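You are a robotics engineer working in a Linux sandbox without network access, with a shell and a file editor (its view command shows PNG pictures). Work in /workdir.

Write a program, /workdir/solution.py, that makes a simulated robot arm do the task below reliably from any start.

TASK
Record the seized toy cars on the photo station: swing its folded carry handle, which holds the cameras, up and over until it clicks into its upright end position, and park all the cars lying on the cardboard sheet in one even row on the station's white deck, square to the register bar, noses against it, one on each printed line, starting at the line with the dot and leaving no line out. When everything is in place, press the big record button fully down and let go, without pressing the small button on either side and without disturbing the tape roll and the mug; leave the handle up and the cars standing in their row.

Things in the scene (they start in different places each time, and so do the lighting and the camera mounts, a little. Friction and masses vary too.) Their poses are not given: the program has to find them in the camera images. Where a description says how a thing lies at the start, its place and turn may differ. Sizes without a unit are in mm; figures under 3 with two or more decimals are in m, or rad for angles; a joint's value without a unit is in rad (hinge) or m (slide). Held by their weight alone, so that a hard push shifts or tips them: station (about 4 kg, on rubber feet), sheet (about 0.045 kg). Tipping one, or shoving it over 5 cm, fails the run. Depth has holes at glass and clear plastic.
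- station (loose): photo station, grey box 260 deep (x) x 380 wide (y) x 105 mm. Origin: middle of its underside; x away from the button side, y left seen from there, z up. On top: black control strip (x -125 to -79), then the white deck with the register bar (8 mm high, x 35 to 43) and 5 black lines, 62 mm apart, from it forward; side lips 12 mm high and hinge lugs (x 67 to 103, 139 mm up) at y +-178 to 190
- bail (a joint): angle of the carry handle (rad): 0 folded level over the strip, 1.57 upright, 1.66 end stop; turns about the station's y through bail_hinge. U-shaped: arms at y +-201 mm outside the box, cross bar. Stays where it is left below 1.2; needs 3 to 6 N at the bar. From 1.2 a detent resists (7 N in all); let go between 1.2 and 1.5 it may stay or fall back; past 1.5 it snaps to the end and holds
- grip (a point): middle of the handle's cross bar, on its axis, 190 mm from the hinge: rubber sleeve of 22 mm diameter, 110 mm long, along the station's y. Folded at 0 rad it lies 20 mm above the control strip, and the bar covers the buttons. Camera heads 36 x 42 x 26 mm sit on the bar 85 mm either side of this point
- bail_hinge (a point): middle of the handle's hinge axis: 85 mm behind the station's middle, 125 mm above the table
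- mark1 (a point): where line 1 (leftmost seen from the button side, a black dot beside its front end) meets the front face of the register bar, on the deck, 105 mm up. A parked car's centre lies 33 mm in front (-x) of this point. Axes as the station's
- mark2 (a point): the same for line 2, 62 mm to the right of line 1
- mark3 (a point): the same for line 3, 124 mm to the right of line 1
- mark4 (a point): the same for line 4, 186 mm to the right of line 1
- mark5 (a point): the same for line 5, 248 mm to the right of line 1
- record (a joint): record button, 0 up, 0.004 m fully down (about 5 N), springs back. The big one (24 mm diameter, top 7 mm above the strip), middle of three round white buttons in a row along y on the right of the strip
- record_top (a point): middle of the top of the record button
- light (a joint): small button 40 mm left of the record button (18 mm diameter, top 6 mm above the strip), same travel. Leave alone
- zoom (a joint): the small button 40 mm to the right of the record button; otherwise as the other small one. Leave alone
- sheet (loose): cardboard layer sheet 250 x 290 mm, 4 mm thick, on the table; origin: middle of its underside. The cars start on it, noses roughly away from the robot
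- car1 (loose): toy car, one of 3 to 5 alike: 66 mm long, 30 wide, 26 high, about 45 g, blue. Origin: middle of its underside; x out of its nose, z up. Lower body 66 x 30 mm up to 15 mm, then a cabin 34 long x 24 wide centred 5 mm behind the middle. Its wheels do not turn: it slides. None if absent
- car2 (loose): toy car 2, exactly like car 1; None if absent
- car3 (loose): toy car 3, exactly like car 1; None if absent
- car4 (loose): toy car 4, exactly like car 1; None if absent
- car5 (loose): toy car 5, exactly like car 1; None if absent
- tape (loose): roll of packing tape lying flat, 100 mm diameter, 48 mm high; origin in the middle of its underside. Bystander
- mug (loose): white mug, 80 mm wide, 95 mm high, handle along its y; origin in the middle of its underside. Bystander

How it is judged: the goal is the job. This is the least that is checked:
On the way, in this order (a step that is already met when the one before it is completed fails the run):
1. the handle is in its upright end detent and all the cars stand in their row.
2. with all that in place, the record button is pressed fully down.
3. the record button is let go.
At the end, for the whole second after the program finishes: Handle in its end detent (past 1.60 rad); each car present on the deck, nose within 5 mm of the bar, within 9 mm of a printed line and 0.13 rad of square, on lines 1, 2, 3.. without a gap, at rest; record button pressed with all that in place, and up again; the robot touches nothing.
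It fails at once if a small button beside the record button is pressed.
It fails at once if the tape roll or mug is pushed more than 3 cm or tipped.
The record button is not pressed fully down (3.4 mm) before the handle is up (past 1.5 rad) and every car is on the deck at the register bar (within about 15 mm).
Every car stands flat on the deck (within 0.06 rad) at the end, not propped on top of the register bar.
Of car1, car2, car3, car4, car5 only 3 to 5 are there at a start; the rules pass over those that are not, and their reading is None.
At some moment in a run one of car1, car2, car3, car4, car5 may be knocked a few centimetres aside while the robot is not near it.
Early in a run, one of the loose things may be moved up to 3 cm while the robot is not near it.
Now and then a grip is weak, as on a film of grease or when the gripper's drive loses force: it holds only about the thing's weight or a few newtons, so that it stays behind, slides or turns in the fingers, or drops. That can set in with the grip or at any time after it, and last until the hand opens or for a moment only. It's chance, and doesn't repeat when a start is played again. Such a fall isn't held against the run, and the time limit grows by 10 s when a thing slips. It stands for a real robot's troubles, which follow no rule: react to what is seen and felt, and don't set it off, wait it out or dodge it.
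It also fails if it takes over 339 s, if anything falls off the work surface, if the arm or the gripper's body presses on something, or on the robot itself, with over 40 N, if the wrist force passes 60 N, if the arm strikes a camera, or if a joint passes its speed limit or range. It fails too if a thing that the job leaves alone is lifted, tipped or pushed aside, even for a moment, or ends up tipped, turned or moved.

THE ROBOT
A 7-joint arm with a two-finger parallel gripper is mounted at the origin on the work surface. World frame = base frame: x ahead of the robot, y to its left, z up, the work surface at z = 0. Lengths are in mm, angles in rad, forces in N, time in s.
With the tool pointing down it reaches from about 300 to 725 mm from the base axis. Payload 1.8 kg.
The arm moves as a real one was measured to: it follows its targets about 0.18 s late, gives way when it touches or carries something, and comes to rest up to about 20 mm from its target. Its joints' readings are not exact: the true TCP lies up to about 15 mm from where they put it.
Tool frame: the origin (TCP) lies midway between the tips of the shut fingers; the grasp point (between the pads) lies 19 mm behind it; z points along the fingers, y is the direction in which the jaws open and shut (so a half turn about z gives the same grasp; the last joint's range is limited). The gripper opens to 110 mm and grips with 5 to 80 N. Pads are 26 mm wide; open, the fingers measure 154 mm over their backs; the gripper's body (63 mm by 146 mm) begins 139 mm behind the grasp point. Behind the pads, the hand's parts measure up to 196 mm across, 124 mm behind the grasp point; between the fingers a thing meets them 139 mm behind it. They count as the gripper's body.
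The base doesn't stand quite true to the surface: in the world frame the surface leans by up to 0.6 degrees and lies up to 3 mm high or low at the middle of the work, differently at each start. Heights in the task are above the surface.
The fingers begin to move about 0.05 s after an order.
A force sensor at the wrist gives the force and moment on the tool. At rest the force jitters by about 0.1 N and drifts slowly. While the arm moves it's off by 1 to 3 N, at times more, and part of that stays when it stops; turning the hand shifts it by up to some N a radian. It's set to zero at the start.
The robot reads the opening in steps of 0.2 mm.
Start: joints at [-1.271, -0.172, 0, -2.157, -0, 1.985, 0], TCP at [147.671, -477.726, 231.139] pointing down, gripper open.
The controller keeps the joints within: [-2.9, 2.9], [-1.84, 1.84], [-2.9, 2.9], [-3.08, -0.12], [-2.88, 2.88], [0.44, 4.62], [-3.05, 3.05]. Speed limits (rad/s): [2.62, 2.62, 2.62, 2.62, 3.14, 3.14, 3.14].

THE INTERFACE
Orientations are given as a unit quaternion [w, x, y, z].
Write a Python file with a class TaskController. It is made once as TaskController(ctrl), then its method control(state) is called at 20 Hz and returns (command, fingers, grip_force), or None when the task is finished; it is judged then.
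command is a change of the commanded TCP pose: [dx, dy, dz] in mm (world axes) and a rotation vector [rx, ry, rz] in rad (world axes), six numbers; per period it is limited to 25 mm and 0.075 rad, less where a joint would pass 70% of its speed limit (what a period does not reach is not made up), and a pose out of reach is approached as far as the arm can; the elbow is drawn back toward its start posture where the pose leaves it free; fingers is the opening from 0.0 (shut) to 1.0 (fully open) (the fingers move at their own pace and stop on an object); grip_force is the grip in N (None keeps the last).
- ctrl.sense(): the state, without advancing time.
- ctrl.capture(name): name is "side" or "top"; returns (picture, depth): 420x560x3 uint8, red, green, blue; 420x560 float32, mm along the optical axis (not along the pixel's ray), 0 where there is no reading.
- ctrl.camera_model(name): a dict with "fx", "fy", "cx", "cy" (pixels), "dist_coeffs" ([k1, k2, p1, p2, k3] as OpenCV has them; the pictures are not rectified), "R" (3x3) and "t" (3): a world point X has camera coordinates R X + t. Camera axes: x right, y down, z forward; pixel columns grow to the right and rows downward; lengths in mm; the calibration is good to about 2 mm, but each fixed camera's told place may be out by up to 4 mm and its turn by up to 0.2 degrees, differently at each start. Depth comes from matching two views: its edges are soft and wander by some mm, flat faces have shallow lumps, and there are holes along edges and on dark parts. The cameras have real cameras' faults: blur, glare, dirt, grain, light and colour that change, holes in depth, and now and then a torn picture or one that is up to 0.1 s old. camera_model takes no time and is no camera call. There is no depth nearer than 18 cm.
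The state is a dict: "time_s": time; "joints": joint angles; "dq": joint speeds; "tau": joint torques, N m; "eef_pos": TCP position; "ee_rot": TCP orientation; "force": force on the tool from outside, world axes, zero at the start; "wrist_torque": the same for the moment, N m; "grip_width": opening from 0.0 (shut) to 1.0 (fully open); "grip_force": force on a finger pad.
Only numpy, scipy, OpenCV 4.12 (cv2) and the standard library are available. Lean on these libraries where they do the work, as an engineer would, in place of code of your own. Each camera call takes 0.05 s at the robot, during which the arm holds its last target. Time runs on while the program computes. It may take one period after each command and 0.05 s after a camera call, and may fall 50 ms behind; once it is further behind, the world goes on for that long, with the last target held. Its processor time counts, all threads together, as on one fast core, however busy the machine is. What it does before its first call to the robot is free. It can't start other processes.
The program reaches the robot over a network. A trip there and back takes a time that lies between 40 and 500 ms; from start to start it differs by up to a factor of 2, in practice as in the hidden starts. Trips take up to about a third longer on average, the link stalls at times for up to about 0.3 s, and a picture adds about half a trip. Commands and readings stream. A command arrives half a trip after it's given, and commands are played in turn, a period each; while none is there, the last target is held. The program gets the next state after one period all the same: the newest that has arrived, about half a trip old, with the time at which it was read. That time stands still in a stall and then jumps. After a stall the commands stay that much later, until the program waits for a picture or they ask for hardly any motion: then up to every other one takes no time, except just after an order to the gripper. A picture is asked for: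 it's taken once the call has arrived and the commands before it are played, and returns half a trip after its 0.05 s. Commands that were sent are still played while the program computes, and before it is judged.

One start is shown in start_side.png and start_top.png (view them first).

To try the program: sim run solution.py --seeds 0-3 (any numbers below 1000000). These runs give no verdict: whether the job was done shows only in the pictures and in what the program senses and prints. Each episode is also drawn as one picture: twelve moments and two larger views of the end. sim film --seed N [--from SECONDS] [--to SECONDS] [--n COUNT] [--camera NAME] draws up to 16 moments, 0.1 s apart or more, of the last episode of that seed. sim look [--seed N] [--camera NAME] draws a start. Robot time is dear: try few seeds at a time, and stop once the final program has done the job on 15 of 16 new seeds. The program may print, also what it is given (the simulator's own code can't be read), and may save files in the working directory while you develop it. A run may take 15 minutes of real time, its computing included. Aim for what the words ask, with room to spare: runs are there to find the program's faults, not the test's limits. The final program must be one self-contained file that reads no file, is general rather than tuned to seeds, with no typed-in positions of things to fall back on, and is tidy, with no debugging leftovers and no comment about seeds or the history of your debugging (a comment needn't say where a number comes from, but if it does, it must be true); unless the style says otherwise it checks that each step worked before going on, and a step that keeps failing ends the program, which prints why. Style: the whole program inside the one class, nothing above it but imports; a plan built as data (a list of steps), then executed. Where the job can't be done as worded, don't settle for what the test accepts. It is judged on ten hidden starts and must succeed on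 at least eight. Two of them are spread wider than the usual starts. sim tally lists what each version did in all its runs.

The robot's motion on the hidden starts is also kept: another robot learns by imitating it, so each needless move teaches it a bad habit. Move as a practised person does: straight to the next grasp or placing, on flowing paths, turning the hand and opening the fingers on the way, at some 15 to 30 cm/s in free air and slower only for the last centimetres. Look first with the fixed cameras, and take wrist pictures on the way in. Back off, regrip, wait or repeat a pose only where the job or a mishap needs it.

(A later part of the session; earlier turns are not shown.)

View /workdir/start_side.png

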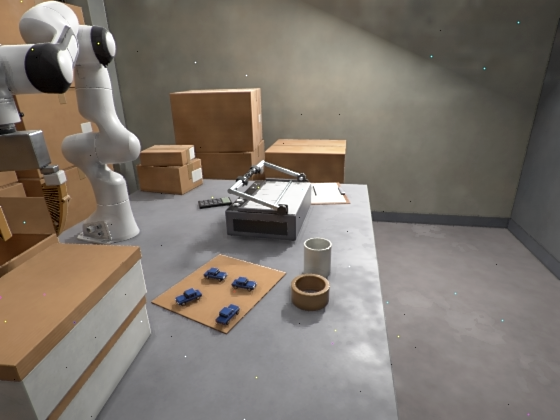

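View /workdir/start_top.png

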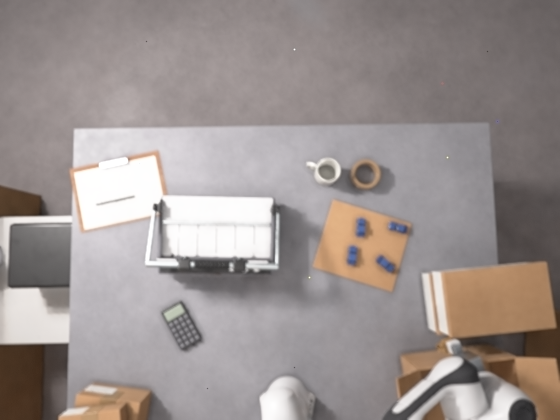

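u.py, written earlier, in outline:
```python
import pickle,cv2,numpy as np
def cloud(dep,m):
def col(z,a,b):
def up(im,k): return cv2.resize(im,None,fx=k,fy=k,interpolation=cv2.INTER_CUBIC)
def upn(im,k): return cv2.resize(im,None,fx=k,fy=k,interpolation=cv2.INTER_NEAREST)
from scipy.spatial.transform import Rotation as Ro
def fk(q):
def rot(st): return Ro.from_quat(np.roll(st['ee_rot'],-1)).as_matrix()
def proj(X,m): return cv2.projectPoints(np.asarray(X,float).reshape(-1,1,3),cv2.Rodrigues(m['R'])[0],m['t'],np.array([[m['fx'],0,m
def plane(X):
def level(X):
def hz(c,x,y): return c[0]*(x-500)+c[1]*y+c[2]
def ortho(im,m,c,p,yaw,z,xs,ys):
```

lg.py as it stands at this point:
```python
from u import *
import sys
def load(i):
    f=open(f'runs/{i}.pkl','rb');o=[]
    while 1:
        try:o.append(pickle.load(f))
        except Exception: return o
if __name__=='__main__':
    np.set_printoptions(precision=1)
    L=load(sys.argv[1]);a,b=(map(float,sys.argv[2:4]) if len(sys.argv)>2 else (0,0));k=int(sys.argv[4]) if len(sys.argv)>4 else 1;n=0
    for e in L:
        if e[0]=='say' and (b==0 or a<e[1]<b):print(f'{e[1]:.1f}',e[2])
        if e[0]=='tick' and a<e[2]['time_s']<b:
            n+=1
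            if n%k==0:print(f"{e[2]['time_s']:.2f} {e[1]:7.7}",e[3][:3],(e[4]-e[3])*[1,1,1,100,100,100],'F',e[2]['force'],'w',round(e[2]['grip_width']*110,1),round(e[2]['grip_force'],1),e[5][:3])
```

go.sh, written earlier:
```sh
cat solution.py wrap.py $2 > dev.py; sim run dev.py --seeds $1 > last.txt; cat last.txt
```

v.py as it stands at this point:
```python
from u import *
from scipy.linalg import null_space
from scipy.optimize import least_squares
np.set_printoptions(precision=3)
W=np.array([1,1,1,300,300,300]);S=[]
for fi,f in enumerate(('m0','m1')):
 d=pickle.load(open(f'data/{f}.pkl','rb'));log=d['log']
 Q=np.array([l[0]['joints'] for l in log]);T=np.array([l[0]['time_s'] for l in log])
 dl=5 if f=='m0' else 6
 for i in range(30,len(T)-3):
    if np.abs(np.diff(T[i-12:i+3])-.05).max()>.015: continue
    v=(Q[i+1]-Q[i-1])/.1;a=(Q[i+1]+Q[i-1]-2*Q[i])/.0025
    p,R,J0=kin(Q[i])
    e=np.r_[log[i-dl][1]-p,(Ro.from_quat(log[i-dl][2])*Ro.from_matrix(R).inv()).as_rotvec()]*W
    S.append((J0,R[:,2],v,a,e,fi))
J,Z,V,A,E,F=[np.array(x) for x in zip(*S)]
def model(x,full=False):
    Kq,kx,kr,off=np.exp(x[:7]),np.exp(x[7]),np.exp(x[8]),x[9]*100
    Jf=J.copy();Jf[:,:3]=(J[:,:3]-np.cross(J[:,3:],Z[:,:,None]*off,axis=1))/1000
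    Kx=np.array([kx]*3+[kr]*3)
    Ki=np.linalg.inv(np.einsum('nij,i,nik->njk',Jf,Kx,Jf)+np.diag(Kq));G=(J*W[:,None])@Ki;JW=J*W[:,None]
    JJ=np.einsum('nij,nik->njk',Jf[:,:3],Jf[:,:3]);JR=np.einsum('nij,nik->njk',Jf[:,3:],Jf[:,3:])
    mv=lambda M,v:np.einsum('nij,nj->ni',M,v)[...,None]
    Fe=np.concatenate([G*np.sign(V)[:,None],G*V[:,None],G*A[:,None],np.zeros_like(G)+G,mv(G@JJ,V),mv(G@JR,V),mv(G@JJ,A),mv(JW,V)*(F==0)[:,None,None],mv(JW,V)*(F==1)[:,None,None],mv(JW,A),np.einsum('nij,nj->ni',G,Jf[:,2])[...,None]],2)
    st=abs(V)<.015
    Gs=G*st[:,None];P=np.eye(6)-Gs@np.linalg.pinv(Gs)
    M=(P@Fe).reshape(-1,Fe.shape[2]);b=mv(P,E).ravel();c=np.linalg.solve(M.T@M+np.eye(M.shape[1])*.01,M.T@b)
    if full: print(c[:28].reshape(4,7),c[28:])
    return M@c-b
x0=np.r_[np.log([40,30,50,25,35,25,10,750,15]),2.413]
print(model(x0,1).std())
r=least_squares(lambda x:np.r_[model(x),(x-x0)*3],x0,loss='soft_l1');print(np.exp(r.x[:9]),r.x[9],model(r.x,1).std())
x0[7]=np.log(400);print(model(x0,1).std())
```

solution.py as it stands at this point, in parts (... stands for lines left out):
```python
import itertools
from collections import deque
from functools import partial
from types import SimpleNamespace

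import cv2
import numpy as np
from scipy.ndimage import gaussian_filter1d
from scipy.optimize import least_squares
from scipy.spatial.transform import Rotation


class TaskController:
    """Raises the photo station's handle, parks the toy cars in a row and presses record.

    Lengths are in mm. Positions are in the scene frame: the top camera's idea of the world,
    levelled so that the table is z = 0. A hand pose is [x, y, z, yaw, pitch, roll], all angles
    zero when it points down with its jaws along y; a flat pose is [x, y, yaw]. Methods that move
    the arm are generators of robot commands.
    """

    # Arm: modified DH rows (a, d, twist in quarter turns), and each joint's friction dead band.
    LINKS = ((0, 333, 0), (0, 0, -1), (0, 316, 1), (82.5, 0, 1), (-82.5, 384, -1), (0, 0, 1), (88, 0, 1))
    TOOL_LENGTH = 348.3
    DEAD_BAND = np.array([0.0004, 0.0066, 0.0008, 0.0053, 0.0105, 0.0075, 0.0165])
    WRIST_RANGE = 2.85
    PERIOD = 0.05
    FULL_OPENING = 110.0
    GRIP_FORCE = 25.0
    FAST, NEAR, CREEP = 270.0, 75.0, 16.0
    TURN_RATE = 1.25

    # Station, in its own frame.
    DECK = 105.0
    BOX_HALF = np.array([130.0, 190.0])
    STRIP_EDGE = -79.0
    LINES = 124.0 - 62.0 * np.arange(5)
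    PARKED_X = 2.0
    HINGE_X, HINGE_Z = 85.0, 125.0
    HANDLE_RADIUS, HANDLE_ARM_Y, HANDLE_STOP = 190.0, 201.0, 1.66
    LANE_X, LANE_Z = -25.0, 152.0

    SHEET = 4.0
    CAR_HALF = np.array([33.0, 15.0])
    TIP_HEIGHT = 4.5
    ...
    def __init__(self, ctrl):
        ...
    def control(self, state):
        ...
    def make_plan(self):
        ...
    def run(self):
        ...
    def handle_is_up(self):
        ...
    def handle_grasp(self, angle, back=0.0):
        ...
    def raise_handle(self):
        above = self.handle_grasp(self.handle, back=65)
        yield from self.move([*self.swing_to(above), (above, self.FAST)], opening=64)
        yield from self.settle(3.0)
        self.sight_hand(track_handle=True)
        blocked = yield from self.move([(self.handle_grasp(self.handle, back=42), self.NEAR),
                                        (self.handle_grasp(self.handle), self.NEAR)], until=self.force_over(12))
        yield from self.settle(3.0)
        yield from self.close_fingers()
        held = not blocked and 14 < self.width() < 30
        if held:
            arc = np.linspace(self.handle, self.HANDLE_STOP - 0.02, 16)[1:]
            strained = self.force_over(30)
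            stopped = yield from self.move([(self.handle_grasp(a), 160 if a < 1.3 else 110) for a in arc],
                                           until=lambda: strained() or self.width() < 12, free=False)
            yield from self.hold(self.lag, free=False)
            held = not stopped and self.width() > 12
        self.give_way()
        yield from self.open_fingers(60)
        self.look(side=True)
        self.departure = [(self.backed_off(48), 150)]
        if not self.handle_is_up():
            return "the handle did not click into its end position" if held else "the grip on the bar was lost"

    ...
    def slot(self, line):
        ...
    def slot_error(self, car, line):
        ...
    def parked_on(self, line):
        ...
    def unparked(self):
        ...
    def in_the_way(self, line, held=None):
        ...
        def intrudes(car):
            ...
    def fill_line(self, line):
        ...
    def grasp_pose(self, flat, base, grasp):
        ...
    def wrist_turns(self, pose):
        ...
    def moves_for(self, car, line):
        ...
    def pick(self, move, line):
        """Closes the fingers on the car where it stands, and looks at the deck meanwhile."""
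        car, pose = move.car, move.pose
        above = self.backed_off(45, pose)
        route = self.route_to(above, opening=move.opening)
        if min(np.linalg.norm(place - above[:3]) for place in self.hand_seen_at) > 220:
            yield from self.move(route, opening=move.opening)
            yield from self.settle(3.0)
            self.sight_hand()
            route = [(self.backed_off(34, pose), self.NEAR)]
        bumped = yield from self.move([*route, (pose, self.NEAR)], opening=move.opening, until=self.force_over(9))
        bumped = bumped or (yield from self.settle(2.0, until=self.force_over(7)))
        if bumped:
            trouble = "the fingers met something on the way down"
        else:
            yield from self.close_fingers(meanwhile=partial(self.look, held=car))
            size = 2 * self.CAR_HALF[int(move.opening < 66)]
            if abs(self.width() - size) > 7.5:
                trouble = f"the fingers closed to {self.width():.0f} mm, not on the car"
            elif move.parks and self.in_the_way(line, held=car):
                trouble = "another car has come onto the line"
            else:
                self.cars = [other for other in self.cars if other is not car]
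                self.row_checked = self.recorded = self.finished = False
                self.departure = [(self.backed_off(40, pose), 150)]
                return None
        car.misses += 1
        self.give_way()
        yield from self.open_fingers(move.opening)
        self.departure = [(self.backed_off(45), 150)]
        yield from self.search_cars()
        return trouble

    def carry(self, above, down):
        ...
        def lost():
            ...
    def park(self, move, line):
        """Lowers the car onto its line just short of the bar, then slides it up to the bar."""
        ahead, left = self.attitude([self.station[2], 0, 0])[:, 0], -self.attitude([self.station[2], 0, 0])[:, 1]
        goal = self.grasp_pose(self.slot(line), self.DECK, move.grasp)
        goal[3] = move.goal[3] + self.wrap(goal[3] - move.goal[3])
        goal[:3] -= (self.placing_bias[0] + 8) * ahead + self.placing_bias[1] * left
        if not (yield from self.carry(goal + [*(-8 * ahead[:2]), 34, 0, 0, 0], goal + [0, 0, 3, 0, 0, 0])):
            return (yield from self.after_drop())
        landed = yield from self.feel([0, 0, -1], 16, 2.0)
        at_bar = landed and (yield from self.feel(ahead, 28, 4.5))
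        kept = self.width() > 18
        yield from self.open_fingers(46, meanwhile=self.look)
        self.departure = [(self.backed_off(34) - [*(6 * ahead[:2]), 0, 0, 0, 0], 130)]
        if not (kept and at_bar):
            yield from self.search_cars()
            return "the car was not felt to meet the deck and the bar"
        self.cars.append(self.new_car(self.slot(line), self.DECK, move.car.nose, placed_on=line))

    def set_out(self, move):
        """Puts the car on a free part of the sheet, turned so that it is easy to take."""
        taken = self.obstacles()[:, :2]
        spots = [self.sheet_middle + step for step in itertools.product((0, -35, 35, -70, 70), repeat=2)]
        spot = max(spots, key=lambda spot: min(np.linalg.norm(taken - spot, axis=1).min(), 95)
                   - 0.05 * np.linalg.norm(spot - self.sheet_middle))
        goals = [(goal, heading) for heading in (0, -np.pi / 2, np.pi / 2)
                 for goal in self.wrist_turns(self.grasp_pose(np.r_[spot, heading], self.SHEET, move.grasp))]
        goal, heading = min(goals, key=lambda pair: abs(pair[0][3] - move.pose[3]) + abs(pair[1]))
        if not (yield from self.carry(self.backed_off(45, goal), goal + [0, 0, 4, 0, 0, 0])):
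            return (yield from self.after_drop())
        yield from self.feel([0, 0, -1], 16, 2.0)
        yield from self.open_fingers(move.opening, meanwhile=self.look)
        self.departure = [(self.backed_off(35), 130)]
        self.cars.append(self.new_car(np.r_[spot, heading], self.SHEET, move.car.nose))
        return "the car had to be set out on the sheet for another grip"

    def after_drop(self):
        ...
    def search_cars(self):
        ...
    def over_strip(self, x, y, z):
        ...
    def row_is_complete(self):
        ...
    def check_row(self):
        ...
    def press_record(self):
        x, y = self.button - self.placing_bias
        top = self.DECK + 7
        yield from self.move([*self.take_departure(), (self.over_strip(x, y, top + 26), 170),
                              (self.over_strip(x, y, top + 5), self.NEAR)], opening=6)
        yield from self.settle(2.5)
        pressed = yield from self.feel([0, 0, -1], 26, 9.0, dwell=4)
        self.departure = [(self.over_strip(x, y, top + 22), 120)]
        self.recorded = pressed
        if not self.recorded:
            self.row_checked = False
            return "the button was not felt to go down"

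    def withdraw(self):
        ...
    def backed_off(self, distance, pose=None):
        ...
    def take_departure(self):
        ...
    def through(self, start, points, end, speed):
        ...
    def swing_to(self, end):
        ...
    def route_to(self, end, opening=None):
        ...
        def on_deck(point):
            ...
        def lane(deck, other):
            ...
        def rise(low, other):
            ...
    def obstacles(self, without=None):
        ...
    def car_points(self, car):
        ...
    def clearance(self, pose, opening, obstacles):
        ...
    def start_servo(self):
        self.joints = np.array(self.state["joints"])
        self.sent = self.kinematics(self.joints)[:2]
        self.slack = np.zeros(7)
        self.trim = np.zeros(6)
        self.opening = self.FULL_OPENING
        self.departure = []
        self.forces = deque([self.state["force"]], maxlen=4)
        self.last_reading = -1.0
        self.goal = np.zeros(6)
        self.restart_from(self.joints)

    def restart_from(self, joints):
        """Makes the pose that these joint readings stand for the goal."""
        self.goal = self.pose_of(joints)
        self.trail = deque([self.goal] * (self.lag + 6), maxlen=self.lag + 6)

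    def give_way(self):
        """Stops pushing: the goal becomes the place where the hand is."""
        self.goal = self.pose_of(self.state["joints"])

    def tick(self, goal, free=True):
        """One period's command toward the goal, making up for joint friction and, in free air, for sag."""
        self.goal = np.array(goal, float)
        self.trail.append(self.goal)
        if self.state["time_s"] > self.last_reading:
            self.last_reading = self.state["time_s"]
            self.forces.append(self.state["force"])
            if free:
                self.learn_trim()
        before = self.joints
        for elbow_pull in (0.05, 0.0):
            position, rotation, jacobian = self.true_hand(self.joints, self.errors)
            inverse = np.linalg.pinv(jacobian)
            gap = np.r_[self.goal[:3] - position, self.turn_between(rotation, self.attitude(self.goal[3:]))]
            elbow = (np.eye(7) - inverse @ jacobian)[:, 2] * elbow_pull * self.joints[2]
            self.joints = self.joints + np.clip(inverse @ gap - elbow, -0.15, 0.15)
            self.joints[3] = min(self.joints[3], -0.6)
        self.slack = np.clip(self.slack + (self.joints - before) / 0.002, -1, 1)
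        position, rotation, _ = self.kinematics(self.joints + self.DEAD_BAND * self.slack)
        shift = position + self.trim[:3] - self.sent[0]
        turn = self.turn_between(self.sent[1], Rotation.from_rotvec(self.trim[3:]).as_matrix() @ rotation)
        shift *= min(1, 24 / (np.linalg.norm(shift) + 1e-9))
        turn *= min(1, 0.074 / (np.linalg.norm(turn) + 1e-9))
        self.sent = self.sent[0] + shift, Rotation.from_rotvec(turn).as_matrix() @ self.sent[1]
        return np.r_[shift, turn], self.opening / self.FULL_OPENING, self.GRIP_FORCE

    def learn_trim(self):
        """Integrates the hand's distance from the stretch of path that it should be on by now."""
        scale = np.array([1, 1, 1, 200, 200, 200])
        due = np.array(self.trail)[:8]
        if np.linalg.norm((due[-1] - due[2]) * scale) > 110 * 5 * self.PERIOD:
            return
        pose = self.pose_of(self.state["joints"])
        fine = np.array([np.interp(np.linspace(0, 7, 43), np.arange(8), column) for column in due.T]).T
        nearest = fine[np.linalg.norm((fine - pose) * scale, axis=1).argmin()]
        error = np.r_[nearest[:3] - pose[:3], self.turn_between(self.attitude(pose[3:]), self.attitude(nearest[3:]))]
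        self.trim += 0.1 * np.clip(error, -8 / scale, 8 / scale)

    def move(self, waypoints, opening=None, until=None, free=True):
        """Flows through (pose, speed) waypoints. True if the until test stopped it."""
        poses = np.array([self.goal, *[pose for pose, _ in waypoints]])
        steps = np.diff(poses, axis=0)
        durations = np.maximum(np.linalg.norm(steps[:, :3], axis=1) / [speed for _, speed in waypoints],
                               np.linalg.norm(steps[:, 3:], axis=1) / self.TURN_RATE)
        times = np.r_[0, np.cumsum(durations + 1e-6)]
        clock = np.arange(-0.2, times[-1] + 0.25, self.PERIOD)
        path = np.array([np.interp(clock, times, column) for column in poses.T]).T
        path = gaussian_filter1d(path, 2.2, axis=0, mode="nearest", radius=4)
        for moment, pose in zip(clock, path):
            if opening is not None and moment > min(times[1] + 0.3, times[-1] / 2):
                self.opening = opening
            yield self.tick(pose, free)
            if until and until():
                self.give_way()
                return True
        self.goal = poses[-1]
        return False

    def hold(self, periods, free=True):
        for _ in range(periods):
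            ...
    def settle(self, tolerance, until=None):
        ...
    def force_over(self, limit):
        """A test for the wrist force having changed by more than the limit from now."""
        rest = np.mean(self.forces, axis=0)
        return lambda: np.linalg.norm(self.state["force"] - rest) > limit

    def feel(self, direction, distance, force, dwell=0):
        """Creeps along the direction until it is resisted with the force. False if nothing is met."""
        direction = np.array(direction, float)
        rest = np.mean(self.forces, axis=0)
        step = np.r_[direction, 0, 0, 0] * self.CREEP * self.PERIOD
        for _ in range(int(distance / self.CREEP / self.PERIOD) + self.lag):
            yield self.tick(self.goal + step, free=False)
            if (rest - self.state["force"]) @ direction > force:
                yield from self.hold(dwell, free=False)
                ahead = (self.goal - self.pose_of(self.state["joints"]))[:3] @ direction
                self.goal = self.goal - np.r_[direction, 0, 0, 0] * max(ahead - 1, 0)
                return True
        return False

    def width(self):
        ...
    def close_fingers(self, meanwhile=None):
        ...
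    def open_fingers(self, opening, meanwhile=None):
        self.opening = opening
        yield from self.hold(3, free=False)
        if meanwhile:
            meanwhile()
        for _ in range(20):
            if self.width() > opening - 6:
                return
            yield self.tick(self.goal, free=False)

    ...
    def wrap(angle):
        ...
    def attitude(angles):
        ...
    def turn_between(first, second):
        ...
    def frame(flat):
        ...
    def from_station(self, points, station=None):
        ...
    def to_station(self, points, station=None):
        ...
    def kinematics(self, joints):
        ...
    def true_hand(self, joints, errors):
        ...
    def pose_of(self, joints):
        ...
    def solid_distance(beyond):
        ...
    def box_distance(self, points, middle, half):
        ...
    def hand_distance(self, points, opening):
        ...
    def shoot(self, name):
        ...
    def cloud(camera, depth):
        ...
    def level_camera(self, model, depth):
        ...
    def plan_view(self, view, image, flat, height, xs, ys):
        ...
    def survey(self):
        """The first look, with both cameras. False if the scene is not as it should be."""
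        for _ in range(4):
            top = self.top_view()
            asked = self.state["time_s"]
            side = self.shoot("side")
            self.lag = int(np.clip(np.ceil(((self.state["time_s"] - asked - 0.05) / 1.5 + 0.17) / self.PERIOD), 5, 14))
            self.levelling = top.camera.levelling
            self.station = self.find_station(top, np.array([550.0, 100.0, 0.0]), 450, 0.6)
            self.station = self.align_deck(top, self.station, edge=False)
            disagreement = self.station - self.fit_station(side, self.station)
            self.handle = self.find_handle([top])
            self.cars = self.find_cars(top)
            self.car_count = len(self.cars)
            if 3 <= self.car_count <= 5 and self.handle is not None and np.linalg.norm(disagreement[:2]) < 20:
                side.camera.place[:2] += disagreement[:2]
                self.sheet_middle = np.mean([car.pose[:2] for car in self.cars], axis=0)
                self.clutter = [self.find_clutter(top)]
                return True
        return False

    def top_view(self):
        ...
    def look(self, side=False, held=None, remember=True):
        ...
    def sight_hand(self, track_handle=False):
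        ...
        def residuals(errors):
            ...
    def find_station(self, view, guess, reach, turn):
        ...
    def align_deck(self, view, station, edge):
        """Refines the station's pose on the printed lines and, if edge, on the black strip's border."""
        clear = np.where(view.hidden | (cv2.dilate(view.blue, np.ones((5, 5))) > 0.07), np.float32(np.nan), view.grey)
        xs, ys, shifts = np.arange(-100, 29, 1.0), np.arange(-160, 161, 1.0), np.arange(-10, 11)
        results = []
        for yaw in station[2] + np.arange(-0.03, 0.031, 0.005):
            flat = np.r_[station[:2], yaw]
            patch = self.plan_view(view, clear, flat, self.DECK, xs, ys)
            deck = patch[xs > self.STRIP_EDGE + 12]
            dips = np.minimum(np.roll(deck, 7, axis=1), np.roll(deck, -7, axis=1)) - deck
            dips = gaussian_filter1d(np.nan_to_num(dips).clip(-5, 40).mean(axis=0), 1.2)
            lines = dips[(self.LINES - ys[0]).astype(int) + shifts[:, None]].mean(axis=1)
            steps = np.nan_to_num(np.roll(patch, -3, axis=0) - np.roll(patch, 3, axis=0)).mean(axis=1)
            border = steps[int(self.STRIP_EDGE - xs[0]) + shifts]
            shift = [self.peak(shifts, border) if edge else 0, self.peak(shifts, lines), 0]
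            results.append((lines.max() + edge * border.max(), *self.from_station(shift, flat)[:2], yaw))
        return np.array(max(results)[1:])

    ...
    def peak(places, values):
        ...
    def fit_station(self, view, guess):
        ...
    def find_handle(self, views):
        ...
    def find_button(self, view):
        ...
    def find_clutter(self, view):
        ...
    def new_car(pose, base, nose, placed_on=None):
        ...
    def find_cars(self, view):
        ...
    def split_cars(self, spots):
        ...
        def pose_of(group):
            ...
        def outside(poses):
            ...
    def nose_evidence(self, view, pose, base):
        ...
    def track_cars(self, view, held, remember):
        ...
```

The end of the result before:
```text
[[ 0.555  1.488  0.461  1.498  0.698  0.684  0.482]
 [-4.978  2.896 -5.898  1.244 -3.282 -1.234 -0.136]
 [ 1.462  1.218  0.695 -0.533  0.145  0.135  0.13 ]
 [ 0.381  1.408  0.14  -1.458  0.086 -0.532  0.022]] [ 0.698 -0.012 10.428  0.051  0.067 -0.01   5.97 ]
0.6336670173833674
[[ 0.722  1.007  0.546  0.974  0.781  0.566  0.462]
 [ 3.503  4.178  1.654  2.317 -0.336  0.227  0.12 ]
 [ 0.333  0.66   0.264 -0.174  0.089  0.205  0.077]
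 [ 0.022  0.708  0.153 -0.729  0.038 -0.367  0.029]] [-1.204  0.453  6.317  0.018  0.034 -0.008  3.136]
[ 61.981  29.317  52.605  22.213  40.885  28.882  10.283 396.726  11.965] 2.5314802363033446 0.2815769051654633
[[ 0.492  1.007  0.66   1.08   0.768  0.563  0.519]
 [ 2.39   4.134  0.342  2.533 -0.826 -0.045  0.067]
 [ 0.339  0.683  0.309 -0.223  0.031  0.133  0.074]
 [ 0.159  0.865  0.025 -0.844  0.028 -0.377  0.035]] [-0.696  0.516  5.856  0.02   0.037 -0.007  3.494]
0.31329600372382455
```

```bash
cd /workdir; cat > v2.py <<'E'
exec(open('v.py').read().split("def model")[0].replace("S.append((J0,R[:,2],v,a,e,fi))","S.append((J0,R[:,2],v,a,e,fi,Q[i]))").replace("J,Z,V,A,E,F=","J,Z,V,A,E,F,QQ="))
Kq=np.array([40,30,50,25,35,25,10.]);Kx=np.array([400]*3+[15]*3)
Jf=J.copy();Jf[:,:3]=(J[:,:3]-np.cross(J[:,3:],Z[:,:,None]*241.3,axis=1))/1000
Ki=np.linalg.inv(np.einsum('nij,i,nik->njk',Jf,Kx,Jf)+np.diag(Kq));JW=J*W[:,None];G=JW@Ki
JJ=np.einsum('nij,nik->njk',Jf[:,:3],Jf[:,:3]);JR=np.einsum('nij,nik->njk',Jf[:,3:],Jf[:,3:])
mv=lambda M,v:np.einsum('nij,nj->ni',M,v)[...,None]
def fit(Fe,sub=0):
    Fe=np.concatenate(Fe,2);Gs=G*(abs(V)<.015)[:,None];P=np.eye(6)-Gs@np.linalg.pinv(Gs)
    M=(P@Fe).reshape(-1,Fe.shape[2]);b=mv(P,E-sub).ravel();c=np.linalg.solve(M.T@M+np.eye(M.shape[1])*.01,M.T@b);print('res',(M@c-b).std());return c
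dl=[mv(JW,V)*(F==0)[:,None,None],mv(JW,V)*(F==1)[:,None,None],mv(JW,A)]
c=fit([G*np.sign(V)[:,None],G*V[:,None],G*A[:,None],G,mv(G@JJ,V),mv(G@JR,V),mv(G@JJ,A),mv(G@JR,A),mv(G,Jf[:,2])]+dl);print(c[:28].reshape(4,7),c[28:])
c=fit([G*np.sign(V)[:,None],G*V[:,None],G[...,[1,3,5]],mv(G,A),mv(G@JJ,A),mv(G,Jf[:,2])]+dl);print(c[:14].reshape(2,7),c[14:])
Kd=np.array([4,6,5,5,3,2,1.])
c=fit([G*np.sign(V)[:,None],G[...,[1,3,5]],mv(G,Jf[:,2]),mv(G,V*Kd),mv(G@JJ,V),mv(G@JR,V),mv(G,A),mv(G@JJ,A)]+dl);print(c[:7],c[7:])
c=fit([G*np.sign(V)[:,None],mv(G,Jf[:,2]),mv(G,V*Kd),mv(G@JJ,V),mv(G@JR,V),mv(G,A),mv(G@JJ,A)]+dl);print(c[:7],c[7:])
E
python3 v2.py
```

```text
res 0.3132959764105095
[[ 0.492  1.007  0.66   1.08   0.768  0.563  0.519]
 [ 2.391  4.134  0.342  2.533 -0.826 -0.045  0.067]
 [-0.232  0.255 -0.404 -0.579 -0.468 -0.223 -0.069]
 [ 0.159  0.865  0.025 -0.844  0.028 -0.377  0.035]] [-0.696  0.516  0.156 -0.214  3.494  0.02   0.037  0.007]
res 0.5004916648153539
[[ 0.346  0.895  1.13   1.099  0.708  0.53   0.442]
 [ 1.642  3.467 -5.937  1.818 -1.898 -0.061  0.346]] [ 1.563 -1.503 -0.481  0.023  5.398  4.881  0.033  0.049 -0.005]
res 0.4528192750057407
[0.851 1.052 0.87  1.027 0.752 0.577 0.499] [ 1.106 -1.063 -0.422  3.91   1.047 34.627  1.802  0.039  5.529 -0.07  -0.053 -0.005]
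res 0.6012825618125419
[0.811 1.162 0.831 1.098 0.737 0.448 0.479] [ 1.411  0.871 24.483  1.398  0.039  5.642 -0.045 -0.029 -0.005]
```

```bash
cd /workdir; python3 - <<'E'
s=open('solution.py').read()
def rep(a,b):
    global s
    assert s.count(a)==1,(s.count(a),a);s=s.replace(a,b)
rep('''    # Arm: modified DH rows (a, d, twist in quarter turns), and each joint's friction dead band.
''','''    # Arm: modified DH rows (a, d, twist in quarter turns).
''')
rep('''    DEAD_BAND = np.array([0.0004, 0.0066, 0.0008, 0.0053, 0.0105, 0.0075, 0.0165])
''','''    FLANGE_TO_TCP = 241.3
    # How it follows its target, in SI units: springs and dampers at the joints and at the flange,
    # joint friction, and a steady load. The values fit recorded moves.
    JOINT_SPRINGS = np.diag([40.0, 30, 50, 25, 35, 25, 10])
    JOINT_DAMPERS = np.diag([4.0, 6, 5, 5, 3, 2, 1])
    FLANGE_SPRINGS = np.diag([400.0, 400, 400, 15, 15, 15])
    FLANGE_DAMPERS = np.diag([37.0, 37, 37, 2, 2, 2])
    FLANGE_MASS = 5.5
    FRICTION = np.array([0.6, 0.92, 0.6, 0.95, 0.68, 0.5, 0.45])
    JOINT_LOAD = np.array([0, 0.9, 0, -0.87, 0, -0.38, 0])
    FLANGE_LOAD = 3.5
''')
a=s.index("    def restart_from");b=s.index("    def move(self")
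s=s[:a]+'''    def restart_from(self, joints):
        """Makes the pose that these joint readings stand for the goal, at rest."""
        self.joints = np.array(joints)
        self.recent_joints = deque([self.joints] * 3, maxlen=3)
        self.goal = self.pose_of(joints)
        self.trail = deque([self.goal] * (self.lag + 5), maxlen=self.lag + 5)

    def give_way(self):
        """Stops pushing: the goal becomes the place where the hand is."""
        self.slack[:] = 0
        self.restart_from(self.state["joints"])

    def tick(self, goal, free=True):
        """One period's command toward the goal. In free air, what error remains is trimmed away."""
        self.goal = np.array(goal, float)
        self.trail.append(self.goal)
        if self.state["time_s"] > self.last_reading:
            self.last_reading = self.state["time_s"]
            self.forces.append(self.state["force"])
            if free:
                self.learn_trim()
        for elbow_pull in (0.05, 0.0):
            position, rotation, jacobian = self.true_hand(self.joints, self.errors)
            inverse = np.linalg.pinv(jacobian)
            gap = np.r_[self.goal[:3] - position, self.turn_between(rotation, self.attitude(self.goal[3:]))]
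            elbow = (np.eye(7) - inverse @ jacobian)[:, 2] * elbow_pull * self.joints[2]
            self.joints = self.joints + np.clip(inverse @ gap - elbow, -0.15, 0.15)
            self.joints[3] = min(self.joints[3], -0.6)
        self.recent_joints.append(self.joints)
        position, rotation, _ = self.kinematics(self.leading_target())
        shift = position + self.trim[:3] - self.sent[0]
        turn = self.turn_between(self.sent[1], Rotation.from_rotvec(self.trim[3:]).as_matrix() @ rotation)
        shift *= min(1, 24 / (np.linalg.norm(shift) + 1e-9))
        turn *= min(1, 0.074 / (np.linalg.norm(turn) + 1e-9))
        self.sent = self.sent[0] + shift, Rotation.from_rotvec(turn).as_matrix() @ self.sent[1]
        return np.r_[shift, turn], self.opening / self.FULL_OPENING, self.GRIP_FORCE

    def leading_target(self):
        """The joint target that stretches the arm's springs just enough for the wanted motion."""
        before, joints, after = self.recent_joints
        speed = (after - before) / (2 * self.PERIOD)
        acceleration = (after - 2 * joints + before) / self.PERIOD ** 2
        self.slack = np.clip(self.slack + speed * self.PERIOD / 0.002, -1, 1)
        _, rotation, jacobian = self.kinematics(joints)
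        linear = (jacobian[:3] - np.cross(jacobian[3:].T, self.FLANGE_TO_TCP * rotation[:, 2]).T) / 1000
        flange = np.vstack([linear, jacobian[3:]])
        torque = (self.FRICTION * self.slack + self.JOINT_LOAD + self.FLANGE_LOAD * linear[2]
                  + (self.JOINT_DAMPERS + flange.T @ self.FLANGE_DAMPERS @ flange) @ speed
                  + self.FLANGE_MASS * linear.T @ linear @ acceleration)
        return joints + np.linalg.solve(self.JOINT_SPRINGS + flange.T @ self.FLANGE_SPRINGS @ flange, torque)

    def learn_trim(self):
        """Integrates the hand's distance from the stretch of path that it should be on by now."""
        scale = np.array([1, 1, 1, 200, 200, 200])
        due = np.array(self.trail)[:7]
        if np.linalg.norm((self.goal - due[0]) * scale) > 130 * len(self.trail) * self.PERIOD:
            return
        pose = self.pose_of(self.state["joints"])
        fine = np.array([np.interp(np.linspace(0, 6, 49), np.arange(7), column) for column in due.T]).T
        nearest = fine[np.linalg.norm((fine - pose) * scale, axis=1).argmin()]
        error = np.r_[nearest[:3] - pose[:3], self.turn_between(self.attitude(pose[3:]), self.attitude(nearest[3:]))]
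        self.trim += 0.04 * np.clip(error, -4 / scale, 4 / scale)

'''+s[b:]
rep("clock = np.arange(-0.2, times[-1] + 0.25, self.PERIOD)","clock = np.arange(-0.25, times[-1] + 0.35, self.PERIOD)")
rep('''gaussian_filter1d(path, 2.2, axis=0, mode="nearest", radius=4)''','''convolve1d(path, np.hanning(15) / 7, axis=0, mode="nearest")''')
rep("clock = np.arange(-0.25,","clock = np.arange(-0.3,")
rep("import gaussian_filter1d","import convolve1d, gaussian_filter1d")
rep("/ 1.5 + 0.17) / self.PERIOD), 5, 14))","/ 1.5) / self.PERIOD) + 1, 3, 12))")
rep('''        self.joints = np.array(self.state["joints"])
        self.sent = self.kinematics(self.joints)[:2]
''','''        self.sent = self.kinematics(self.state["joints"])[:2]
''')
rep('''        self.goal = np.zeros(6)
        self.restart_from(self.joints)''','''        self.goal = np.zeros(6)
        self.restart_from(self.state["joints"])''')
open('solution.py','w').write(s)
E
cat > armsim.py <<'E'
from u import *
import solution
Kq=np.diag([40,30,50,25,35,25,10.]);Kx=np.diag([400.]*3+[15]*3);Dq=np.diag([4,6,5,5,3,2,1.]);Dx=np.diag([37.]*3+[2]*3)
class Arm:
    def __init__(s,delay):
        s.q=Q0.copy();s.v=np.zeros(7);s.qc=Q0.copy();s.p,s.R,_=kin(Q0);s.out=[];s.delay=delay;s.t=0
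    def state(s): return s.out[max(0,len(s.out)-s.delay)] if s.out else dict(joints=s.q,time_s=0,force=np.zeros(3),grip_width=1)
    def step(s,c):
        s.p=s.p+c[:3];s.R=Ro.from_rotvec(c[3:]).as_matrix()@s.R;q=s.qc;q0=q
        for k in(.05,0):
            p,R,J=kin(q);Ji=np.linalg.pinv(J);q=q+Ji@np.r_[s.p-p,Ro.from_matrix(s.R@R.T).as_rotvec()]-k*(np.eye(7)-Ji@J)[:,2]*q[2]
        s.qc=q;p,R,J=kin(s.q);J[:3]=(J[:3]-np.cross(J[3:].T,241.3*R[:,2]).T)/1000
        K=Kq+J.T@Kx@J;D=Dq+J.T@Dx@J;M=5.5*J[:3].T@J[:3]+np.diag([.4,.4,.3,.1,.05,.05,.04]);b=np.array([0,1.1,0,-1.06,0,-.42,0])+3.9*J[2];f=np.array([.85,1.05,.87,1.03,.75,.58,.5])
        for i in range(20):
            h=.0025;F=np.diag(f/np.maximum(abs(s.v),.002))
            s.v=np.linalg.solve(M+h*(D+F),M@s.v+h*(K@(q0+(q-q0)*(i+1)/20-s.q)-b));s.q=s.q+h*s.v
        s.t+=.05;s.out.append(dict(joints=s.q,time_s=s.t,force=np.zeros(3),grip_width=1))
if __name__=='__main__':
    np.set_printoptions(precision=1)
    a=Arm(4);c=solution.TaskController(None);c.state=a.state();c.lag=5;c.levelling=np.eye(3),np.zeros(3);c.station=np.array([555,246,-.12]);c.start_servo()
    def prog():
        yield from c.move([(np.array([450,100,250,-1,0,0.]),270)])
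        for p in ([580,-97,8.5,-.9],[470,-260,8.5,2.4],[620,-300,8.5,-2]):
            p=np.r_[p,0,0];yield from c.move([*c.route_to(c.backed_off(45,p)),(p,75)])
            for i in range(8): yield from c.hold(1);print('pick',(c.pose_of(c.state['joints'])-p)*[1,1,1,100,100,100],c.trim[:3])
            c.departure=[(c.backed_off(40),150)];p=np.r_[c.from_station([-6,60,112]),-.12,0,0]
            yield from c.move([*c.route_to(c.backed_off(31,p)),(p,75)])
            for i in range(8): yield from c.hold(1);print('place',(c.pose_of(c.state['joints'])-p)*[1,1,1,100,100,100],c.trim[:3])
            c.departure=[(c.backed_off(34),130)]
    for cmd in prog(): a.step(cmd[0]);c.state=a.state()
E
python3 armsim.py
```

```text
pick [-0.1  0.4  0.3  0.   0.1  0.1] [-0.4 -0.2 -0. ]
pick [-0.2  0.4 -0.1  0.   0.1  0.1] [-0.4 -0.2 -0. ]
pick [-0.3  0.4 -0.2  0.   0.1  0.1] [-0.4 -0.2 -0. ]
pick [-0.3  0.3 -0.3  0.   0.1  0.1] [-0.4 -0.2 -0. ]
pick [-0.4  0.2 -0.4  0.   0.1  0.1] [-0.4 -0.2 -0. ]
pick [-0.4  0.  -0.5  0.1  0.1  0. ] [-0.4 -0.2 -0. ]
pick [-0.5 -0.1 -0.6  0.1  0.  -0. ] [-0.3 -0.2  0. ]
pick [-0.6 -0.2 -0.7  0.   0.  -0.1] [-0.3 -0.2  0. ]
place [ 0.6 -0.3  0.4 -0.1 -0.  -0.1] [-0.3 -0.5  0.3]
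place [ 0.4 -0.3 -0.1 -0.1  0.  -0.1] [-0.3 -0.5  0.3]
place [ 0.4 -0.3 -0.4 -0.1  0.  -0.1] [-0.3 -0.5  0.3]
place [ 0.3 -0.3 -0.6 -0.1  0.1 -0.1] [-0.4 -0.5  0.3]
place [ 0.2 -0.2 -0.8 -0.1  0.1 -0.1] [-0.4 -0.5  0.3]
place [ 0.2 -0.2 -1.  -0.1  0.1 -0.1] [-0.4 -0.5  0.4]
place [ 0.1 -0.1 -1.1 -0.1  0.1 -0.1] [-0.4 -0.4  0.4]
place [ 0.1 -0.  -1.3 -0.   0.1 -0.1] [-0.4 -0.4  0.5]
pick [-0.3 -0.1  1.1  0.3  0.  -0. ] [-0.3  0.1  0.9]
pick [-0.4 -0.1  0.9  0.2  0.  -0. ] [-0.3  0.1  0.9]
pick [-0.4 -0.2  0.8  0.2  0.  -0. ] [-0.3  0.1  0.9]
pick [-0.4 -0.1  0.7  0.2  0.  -0. ] [-0.2  0.1  0.9]
pick [-0.4 -0.   0.6  0.1 -0.  -0.1] [-0.2  0.1  0.9]
pick [-0.4  0.1  0.5  0.1 -0.  -0.1] [-0.2  0.1  0.9]
pick [-0.5  0.2  0.4  0.1 -0.  -0. ] [-0.2  0.1  0.9]
pick [-0.5  0.3  0.2  0.1 -0.1 -0. ] [-0.2  0.1  0.9]
place [ 0.5 -0.2  0.7 -0.4 -0.1 -0. ] [-0.2 -0.4  0.8]
place [ 0.4 -0.2  0.4 -0.3 -0.  -0. ] [-0.2 -0.4  0.8]
place [ 0.4 -0.2  0.2 -0.2 -0.  -0. ] [-0.2 -0.4  0.8]
place [ 0.3 -0.2 -0.  -0.2  0.  -0. ] [-0.2 -0.4  0.8]
place [ 0.3 -0.2 -0.2 -0.1  0.  -0. ] [-0.2 -0.4  0.8]
place [ 0.2 -0.2 -0.3 -0.1  0.1 -0. ] [-0.2 -0.3  0.8]
place [ 0.2 -0.2 -0.5 -0.1  0.1 -0. ] [-0.2 -0.3  0.8]
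place [ 0.1 -0.1 -0.6 -0.   0.1 -0. ] [-0.2 -0.3  0.8]
pick [-0.3  0.1  1.2  0.2  0.1  0. ] [-0.5  0.2  1.1]
pick [-0.4  0.1  0.9  0.2  0.1  0. ] [-0.5  0.2  1.1]
pick [-0.5  0.1  0.7  0.2  0.   0. ] [-0.4  0.2  1.1]
pick [-0.5  0.   0.5  0.2  0.   0. ] [-0.4  0.2  1.1]
pick [-0.6  0.   0.3  0.2  0.  -0. ] [-0.4  0.2  1.1]
pick [-0.6  0.   0.1  0.2  0.  -0. ] [-0.4  0.2  1.1]
pick [-0.7  0.  -0.1  0.2 -0.  -0. ] [-0.4  0.2  1.1]
pick [-0.7  0.  -0.2  0.2 -0.  -0.1] [-0.3  0.2  1.2]
place [ 0.5  0.   1.4 -0.2 -0.1  0. ] [-0.3 -0.2  1.2]
place [ 0.4 -0.   0.9 -0.2 -0.   0. ] [-0.3 -0.2  1.2]
place [ 0.3 -0.   0.6 -0.2 -0.   0. ] [-0.3 -0.2  1.2]
place [ 0.2  0.   0.3 -0.2  0.   0. ] [-0.3 -0.2  1.2]
place [ 0.2  0.1  0.1 -0.2  0.   0. ] [-0.4 -0.2  1.2]
place [ 0.1  0.1 -0.  -0.2  0.   0. ] [-0.4 -0.2  1.2]
place [ 0.   0.1 -0.2 -0.2  0.1  0. ] [-0.4 -0.2  1.2]
place [-0.   0.1 -0.4 -0.2  0.1  0. ] [-0.4 -0.2  1.2]
```

```bash
cd /workdir; cat > ed.py <<'E'
s=open('solution.py').read()
def rep(a,b,n=1):
    global s
    assert s.count(a)==n,(s.count(a),a);s=s.replace(a,b)
def sect(a,b,new):
    global s
    i=s.index(a);j=s.index(b,i);s=s[:i]+new+s[j:]
def save(): open('solution.py','w').write(s)
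E
python3 - <<'E'
from ed import *
import ed
rep("STRIP_EDGE = -79.0","DECK_EDGE = -73.5")
ed.s=ed.s.replace("STRIP_EDGE","DECK_EDGE")
rep("270.0, 75.0, 16.0","270.0, 75.0, 24.0")
sect("    def feel(","    def width",'''    def feel(self, direction, distance, force, sinking=0.0):
        """Creeps along the direction until it is resisted with the force. False if nothing is met."""
        direction = np.array(direction, float)
        step = np.r_[direction - (0, 0, sinking), 0, 0, 0] * self.CREEP * self.PERIOD
        for tick in range(int(distance / self.CREEP / self.PERIOD)):
            if (self.free_force - self.state["force"]) @ direction > force:
                return True
            yield self.tick(self.goal + step * min(1, (tick + 1) / 3), free=False)
        return False

''')
rep('''        landed = yield from self.feel([0, 0, -1], 16, 2.0)
        at_bar = landed and (yield from self.feel(ahead, 28, 4.5))
        kept = self.width() > 18
''','''        at_bar = (yield from self.feel(ahead, 36, 3.0, sinking=0.2)) and (yield from self.feel(self.DOWN, 22, 1.5))
        kept = self.width() > 18
''')
rep("self.feel([0, 0, -1], 16, 2.0)","self.feel(self.DOWN, 22, 1.5)")
rep("self.feel([0, 0, -1], 26, 9.0, dwell=4)","self.feel(self.DOWN, 40, 8.0)")
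rep("    TURN_RATE = 1.25\n","    TURN_RATE = 1.25\n    DOWN = (0, 0, -1)\n")
rep('''        self.departure = [(self.over_strip(x, y, top + 22), 120)]
''','''        yield from self.hold(4, free=False)
        self.departure = [(self.over_strip(x, y, top + 22), 120)]
''')
rep('''            if free:
                self.learn_trim()
''','''            if free:
                self.free_force = np.median(self.forces, axis=0)
                self.learn_trim()
''')
rep("maxlen=4)","maxlen=7)")
rep('''        self.last_reading = -1.0
''','''        self.free_force = self.state["force"]
        self.last_reading = -1.0
''')
rep("rest = np.mean(self.forces, axis=0)\n        return lambda","rest = self.free_force\n        return lambda")
rep('''        self.opening = opening
        yield from self.hold(3, free=False)
''','''        self.opening = opening
        yield from self.hold(1, free=False)
        self.give_way()
        yield from self.hold(2, free=False)
''')
rep('''        self.give_way()
        yield from self.open_fingers(60)''','''        yield from self.open_fingers(60)''')
rep('''        self.give_way()
        yield from self.open_fingers(move.opening)
''','''        yield from self.open_fingers(move.opening)
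''')
rep("goal[:3] -= (self.placing_bias[0] + 8)","goal[:3] -= (self.placing_bias[0] + 7)")
save()
E
sh go.sh 0-0; python3 lg.py $(grep -oP 'ID \K\d+' last.txt)
```

```text
seed 0: stopped at 84.18 s: the program stopped with an error, or used up its computing time (84.18 s, 0.53 s of it while the program computed)
  peaks (forces smoothed over 0.04 s; joint_speed as a share of its limit): {'wrist_N': 15.4, 'joint_speed': 0.34}
  printed:
    Traceback (most recent call last):
      File "/workdir/dev.py", line 1031, in control
        r=super().control(st)
      File "/workdir/dev.py", line 79, in control
        return next(self.program, None)
      File "/workdir/dev.py", line 108, in run
        trouble = yield from action()
                  ^^^^^^^^^^^^^^^^^^^
      File "/workdir/dev.py", line 179, in fill_line
        if len(self.cars) != self.car_count and not (yield from self.search_cars()):
                                                     ^^^^^^^^^^^^^^^^^^^^^^^^^^^^^
      File "/workdir/dev.py", line 327, in search_cars
        self.look(remember=False)
        ~~~~~~~~~^^^^^^^^^^^^^^^^
      File "/workdir/dev.py", line 1045, in look
        super().look(*a,**k);s.say('look',s.station*[1,1,100],round(s.handle,2),s.button,'bias',s.placing_bias,s.cars_text())
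        ~~~~~~~~~~~~^^^^^^^^
      File "/workdir/dev.py", line 788, in look
        top = self.top_view()
      File "/workdir/dev.py", line 775, in top_view
        view = self.shoot("top")
      File "/workdir/dev.py", line 707, in shoot
        picture, depth = self.ctrl.capture(name)
                         ~~~~~~~~~~~~~~~~~^^^^^^
      File "/workdir/dev.py", line 1019, in capture
        r=s.c.capture(n);s.o.put(('cap',n,r,s.c.sense()));return r
                         ~~~~~~~^^^^^^^^^^^^^^^^^^^^^^^^^
      File "/workdir/dev.py", line 1027, in put
        def put(s,x): _pk.dump(x,s.f);s.f.flush()
                      ~~~~~~~~^^^^^^^
    OSError: [Errno 27] File too large
    ID 26519
    58.5 s, park a car on line 2: only 3 of 5 cars can be seen.
    66.4 s, park a car on line 2: only 3 of 5 cars can be seen.
    74.2 s, park a car on line 2: only 3 of 5 cars can be seen.
    82.5 s, park a car on line 2: only 3 of 5 cars can be seen.
seed 0 drawn, picture: /workdir/pics/film_12_0.png
1 run
0.6 survey [554.6 246.6 -12. ] 0.1533742085879181 lag 6 [580.9 -96.9 306.5]n1.5 [ 579.7 -194.8  137.5]n2.3 [ 472.9 -143.   165.9]n1.8 [ 471.3 -264.   352.8]n1.6 [469.5 -47.4   6.1]n1.7
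5.4 sight [-1.6  8.2  0.2 -0.1  0.9 -0.6] [ 2.5  0.6  2.5  0.8 12.4 -0.4 -0.1  1.   3.   0.2] [554.6 246.6 -12. ]
7.5 closed 19.2 24.995918087661266 [ 1.7  0.2 -1.1  0.2  0.   0.4] [ 1.3 -0.1 -0.3]
11.6 look [554.6 246.6 -12. ] 1.62 None bias [0. 0.] [581.3 -97.5 305.8]n2.8 [ 580.2 -194.9  139.2]n3.9 [ 472.6 -143.1  165.2]n2.9 [ 471.3 -264.   352.8]n2.8 [468.4 -47.7   6.8]n2.5
11.6 pick [581.3 -97.5   8.5 -54.    0.    0. ] (0, 0, 0) 54 True 17.8
15.1 sight [-1.3  3.  -1.3 -0.3  1.2 -0.6] [  2.5   1.    4.2  -1.3  16.3 -10.8   1.5   4.3   3.2   1. ] [554.6 246.6 -12. ]
17.7 look [555.1 246.4 -12. ] 1.61 [-107.  -94.] bias [0. 0.] [ 471.3 -264.   352.8]n3.6 [581.3 -97.5 305.8]n2.8 [ 580.2 -194.9  139.2]n3.9 [ 472.6 -143.1  165.2]n2.9 [468.4 -47.7   6.8]n2.5
17.9 closed 27.6 25.017982206811666 [-2.4  0.6  0.7  0.1  0.1  0. ] [-0.9  0.2  2.7]
23.2 feel [ 1.  -0.1  0. ] True [ -1.8 123.5 110.8] [-4.2  0.3  1.3] 27.6
23.3 feel [ 0  0 -1] True [ -1.7 123.5 110.9] [-4.7  0.2  1.3] 27.6
23.8 look [555.  246.6 -11.7] 1.61 [-107.  -94.] bias [0. 0.] [ 580.8 -194.5  140.6]n4.9 [ 473.  -142.9  164.6]n3.7 [ 471.6 -263.4  353.5]n4.0 [467.7 -47.6   6.7]n2.7
23.8 pick [467.7 -47.6   8.5   6.7   0.    0. ] (0, 0, 0) 54 True 34.3
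28.7 look [555.  246.6 -11.7] 1.61 [-107.  -94.] bias [ 0.  -0.1] L1[-4.3 -0.1  3.2]n2.9 [ 579.8 -195.   138.1]n5.7 [ 471.  -263.2  352.1]n4.1 [ 473.  -142.9  164.6]n3.7 [467.7 -47.6   6.7]n2.7
28.8 closed 27.4 25.46558551490307 [-1.6  0.7  0.8  0.1 -0.1  0.4] [-0.7 -0.1  0.8]
32.9 feel [ 1.  -0.1  0. ] True [  0.3  61.5 111. ] [-4.   0.3  1.4] 27.4
32.9 feel [ 0  0 -1] True [  0.3  61.5 111. ] [-4.   0.3  1.4] 27.4
33.5 look [555.  246.6 -11.7] 1.61 [-107.  -94.] bias [ 0.  -0.1] [ 580.4 -194.3  140.9]n6.1 [ 473.  -142.9  164.6]n4.3 [ 472.2 -264.1  354.1]n4.3 L1[-4.3 -0.1  3.2]n2.9
33.5 pick [579.2 368.9 109.5  -4.9   0.    0. ] (0, 0, 12) 54 True 7.0
36.8 look [554.9 246.7 -11.5] 1.61 [-107.  -94.] bias [ 0.  -0.1] [ 581.  -194.8  140.1]n6.5 [ 472.7 -142.9  165.2]n4.7 [ 471.6 -263.4  353.5]n4.6 L1[-3.9 -0.2  2.9]n2.9 L2[ 0.2 -0.1 -0.2]n2.7
36.9 closed 27.4 24.938181060933857 [-1.1 -2.   0.6 -0.1 -0.3 -0.2] [-1.9 -0.5  2.9]
39.2 feel [ 1.  -0.1  0. ] True [  9.2 124.4 110.5] [-3.7  0.1  0.9] 27.4
39.3 feel [ 0  0 -1] True [  9.3 124.4 110.5] [-4.6 -0.3  1.7] 27.4
39.8 look [554.9 246.7 -11.5] 1.62 [-107.  -94.] bias [ 0.  -0.1] [ 581.3 -195.   141.1]n6.9 [ 473.  -142.9  164.6]n4.9 [ 471.6 -263.4  353.5]n4.6 L2[ 0.3 -0.1 -0.2]n2.7
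39.8 pick [ 471.6 -263.4    8.5   -6.5    0.     0. ] (0, 0, 0) 54 True 21.9
44.4 look [554.9 246.6 -11.7] 1.62 [-107.  -94.] bias [0.  0.4] L1[-3.6  1.   2.7]n3.1 [ 579.7 -194.8  137.5]n7.0 [ 473.  -142.9  164.6]n4.9 [ 471.6 -263.4  353.5]n4.6
44.5 closed 27.4 25.267533508886117 [-0.5 -0.5  0.  -0.  -0.3  0.1] [-1.4 -0.2  3.6]
48.7 feel [ 1.  -0.1 -0. ] True [  1.1  -1.1 110.1] [-3.7 -0.1  0.9] 27.4
48.7 feel [ 0  0 -1] True [  1.1  -1.1 110.1] [-3.7 -0.1  0.9] 27.4
49.2 look [554.9 246.6 -11.7] 1.61 [-107.  -94.] bias [0.  0.4] [ 579.9 -193.9  139.9]n6.9 [ 398.2 -132.6  165.6]n1.5 L1[-3.6  1.   2.7]n3.1
52.0 look [554.9 246.4 -12. ] 1.61 [-107.  -95.] bias [0.  0.4] L1[-3.8  1.   1.1]n3.2 [ 579.7 -194.8  137.5]n7.1 [ 398.2 -132.6  165.6]n2.5
52.3 look [554.8 246.5 -12. ] 1.61 [-107.  -95.] bias [0.  0.4] L1[-4.   1.1  2. ]n3.2 [ 579.7 -194.8  137.5]n7.3 [ 398.1 -132.4  166.1]n3.2
55.0 look [554.6 246.5 -12. ] 1.61 [-106.  -95.] bias [0.  0.4] L1[-3.9  1.   2. ]n3.3 [ 579.7 -194.6  138. ]n7.3 [ 397.5 -132.3  166.5]n3.6
55.4 look [554.6 246.5 -12. ] 1.62 [-106.  -95.] bias [0.  0.4] L1[-4.   1.1  2.9]n3.3 [ 579.7 -194.6  138. ]n7.3 [ 397.5 -132.3  166.5]n3.9
58.2 look [554.8 246.5 -12. ] 1.61 [-107.  -95.] bias [0.  0.4] L1[-4.   1.1  2. ]n3.3 [ 579.5 -194.6  137.8]n7.4 [ 398.  -132.5  166.1]n4.2
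58.5 look [554.7 246.5 -12. ] 1.61 [-107.  -95.] bias [0.  0.4] L1[-4.   1.1  2. ]n3.3 [ 579.5 -194.6  137.8]n7.5 [ 398.1 -132.4  166.1]n4.4
59.8 look [554.8 246.5 -12. ] 1.61 [-107.  -95.] bias [0.  0.4] L1[-4.   1.1  2. ]n3.3 [ 579.7 -194.8  137.5]n7.5 [ 398.  -132.5  166.1]n4.6
60.1 look [554.8 246.4 -12. ] 1.61 [-107.  -95.] bias [0.  0.4] L1[-3.8  1.1  2.9]n3.4 [ 579.7 -194.8  137.5]n7.6 [ 398.2 -132.6  165.6]n4.7
63.0 look [554.8 246.5 -12. ] 1.61 [-107.  -95.] bias [0.  0.4] L1[-4.1  1.1  2. ]n3.4 [ 579.7 -194.6  138. ]n7.6 [ 398.1 -132.4  166.1]n4.7
63.2 look [554.7 246.5 -12. ] 1.62 [-107.  -95.] bias [0.  0.4] L1[-3.9  1.   2. ]n3.4 [ 579.7 -194.8  137.5]n7.5 [ 398.1 -132.4  166.1]n4.8
66.1 look [554.7 246.4 -12. ] 1.61 [-107.  -95.] bias [0.  0.4] L1[-4.   1.1  2. ]n3.4 [ 579.7 -194.8  137.5]n7.6 [ 398.2 -132.6  165.6]n4.8
66.4 look [554.8 246.4 -12. ] 1.61 [-107.  -95.] bias [0.  0.4] L1[-3.7  1.   1.1]n3.4 [ 579.7 -194.8  137.5]n7.7 [ 398.1 -132.4  166.1]n4.9
67.7 look [554.9 246.4 -12. ] 1.61 [-107.  -95.] bias [0.  0.4] L1[-3.9  1.1  2.9]n3.4 [ 579.7 -194.8  137.5]n7.7 [ 398.  -132.5  166.1]n4.9
68.0 look [554.8 246.5 -12. ] 1.61 [-107.  -95.] bias [0.  0.4] L1[-4.   1.1  2. ]n3.4 [ 579.7 -194.8  137.5]n7.7 [ 398.  -132.5  166.1]n4.9
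70.8 look [554.7 246.5 -12. ] 1.62 [-107.  -95.] bias [0.  0.4] L1[-3.9  1.1  2. ]n3.4 [ 579.7 -194.6  138. ]n7.6 [ 398.1 -132.4  166.1]n4.9
71.1 look [554.6 246.5 -12. ] 1.61 [-106.  -95.] bias [0.  0.4] L1[-3.8  1.   2. ]n3.4 [ 580.  -194.9  138.2]n7.6 [ 398.1 -132.4  166.1]n4.9
73.9 look [554.7 246.5 -12. ] 1.61 [-107.  -95.] bias [0.  0.4] L1[-3.9  1.1  2. ]n3.4 [ 579.7 -194.8  137.5]n7.7 [ 398.  -132.5  166.1]n4.9
74.2 look [554.7 246.5 -12. ] 1.61 [-107.  -95.] bias [0.  0.4] L1[-4.   1.1  2. ]n3.4 [ 579.7 -194.8  137.5]n7.7 [ 398.1 -132.4  166.1]n4.9
75.6 look [554.7 246.5 -12. ] 1.61 [-107.  -95.] bias [0.  0.4] L1[-3.7  1.2  2.9]n3.4 [ 579.7 -194.8  137.5]n7.7 [ 398.  -132.5  166.1]n4.9
75.9 look [554.8 246.4 -12. ] 1.61 [-107.  -95.] bias [0.  0.4] L1[-3.8  1.2  2.9]n3.4 [ 579.7 -194.8  137.5]n7.7 [ 398.  -132.5  166.1]n4.9
78.8 look [554.7 246.5 -12. ] 1.62 [-107.  -95.] bias [0.  0.4] L1[-3.9  1.1  2. ]n3.4 [ 579.7 -194.8  137.5]n7.7 [ 398.1 -132.4  166.1]n4.9
79.2 look [554.6 246.5 -12. ] 1.62 [-106.  -95.] bias [0.  0.4] L1[-3.9  1.1  2. ]n3.4 [ 579.7 -194.6  138. ]n7.6 [ 397.8 -132.4  166.7]n4.8
82.2 look [554.7 246.5 -12. ] 1.62 [-107.  -95.] bias [0.  0.4] L1[-3.7  1.1  2.9]n3.4 [ 579.7 -194.8  137.5]n7.6 [ 398.  -132.5  166.1]n4.9
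82.5 look [554.7 246.4 -12. ] 1.62 [-107.  -95.] bias [0.  0.4] L1[-4.   1.1  2. ]n3.4 [ 579.7 -194.8  137.5]n7.7 [ 398.  -132.5  166.1]n4.9
83.8 look [554.8 246.5 -12. ] 1.61 [-107.  -95.] bias [0.  0.4] L1[-4.   1.1  2. ]n3.4 [ 579.7 -194.8  137.5]n7.7 [ 398.2 -132.6  165.6]n4.9
```

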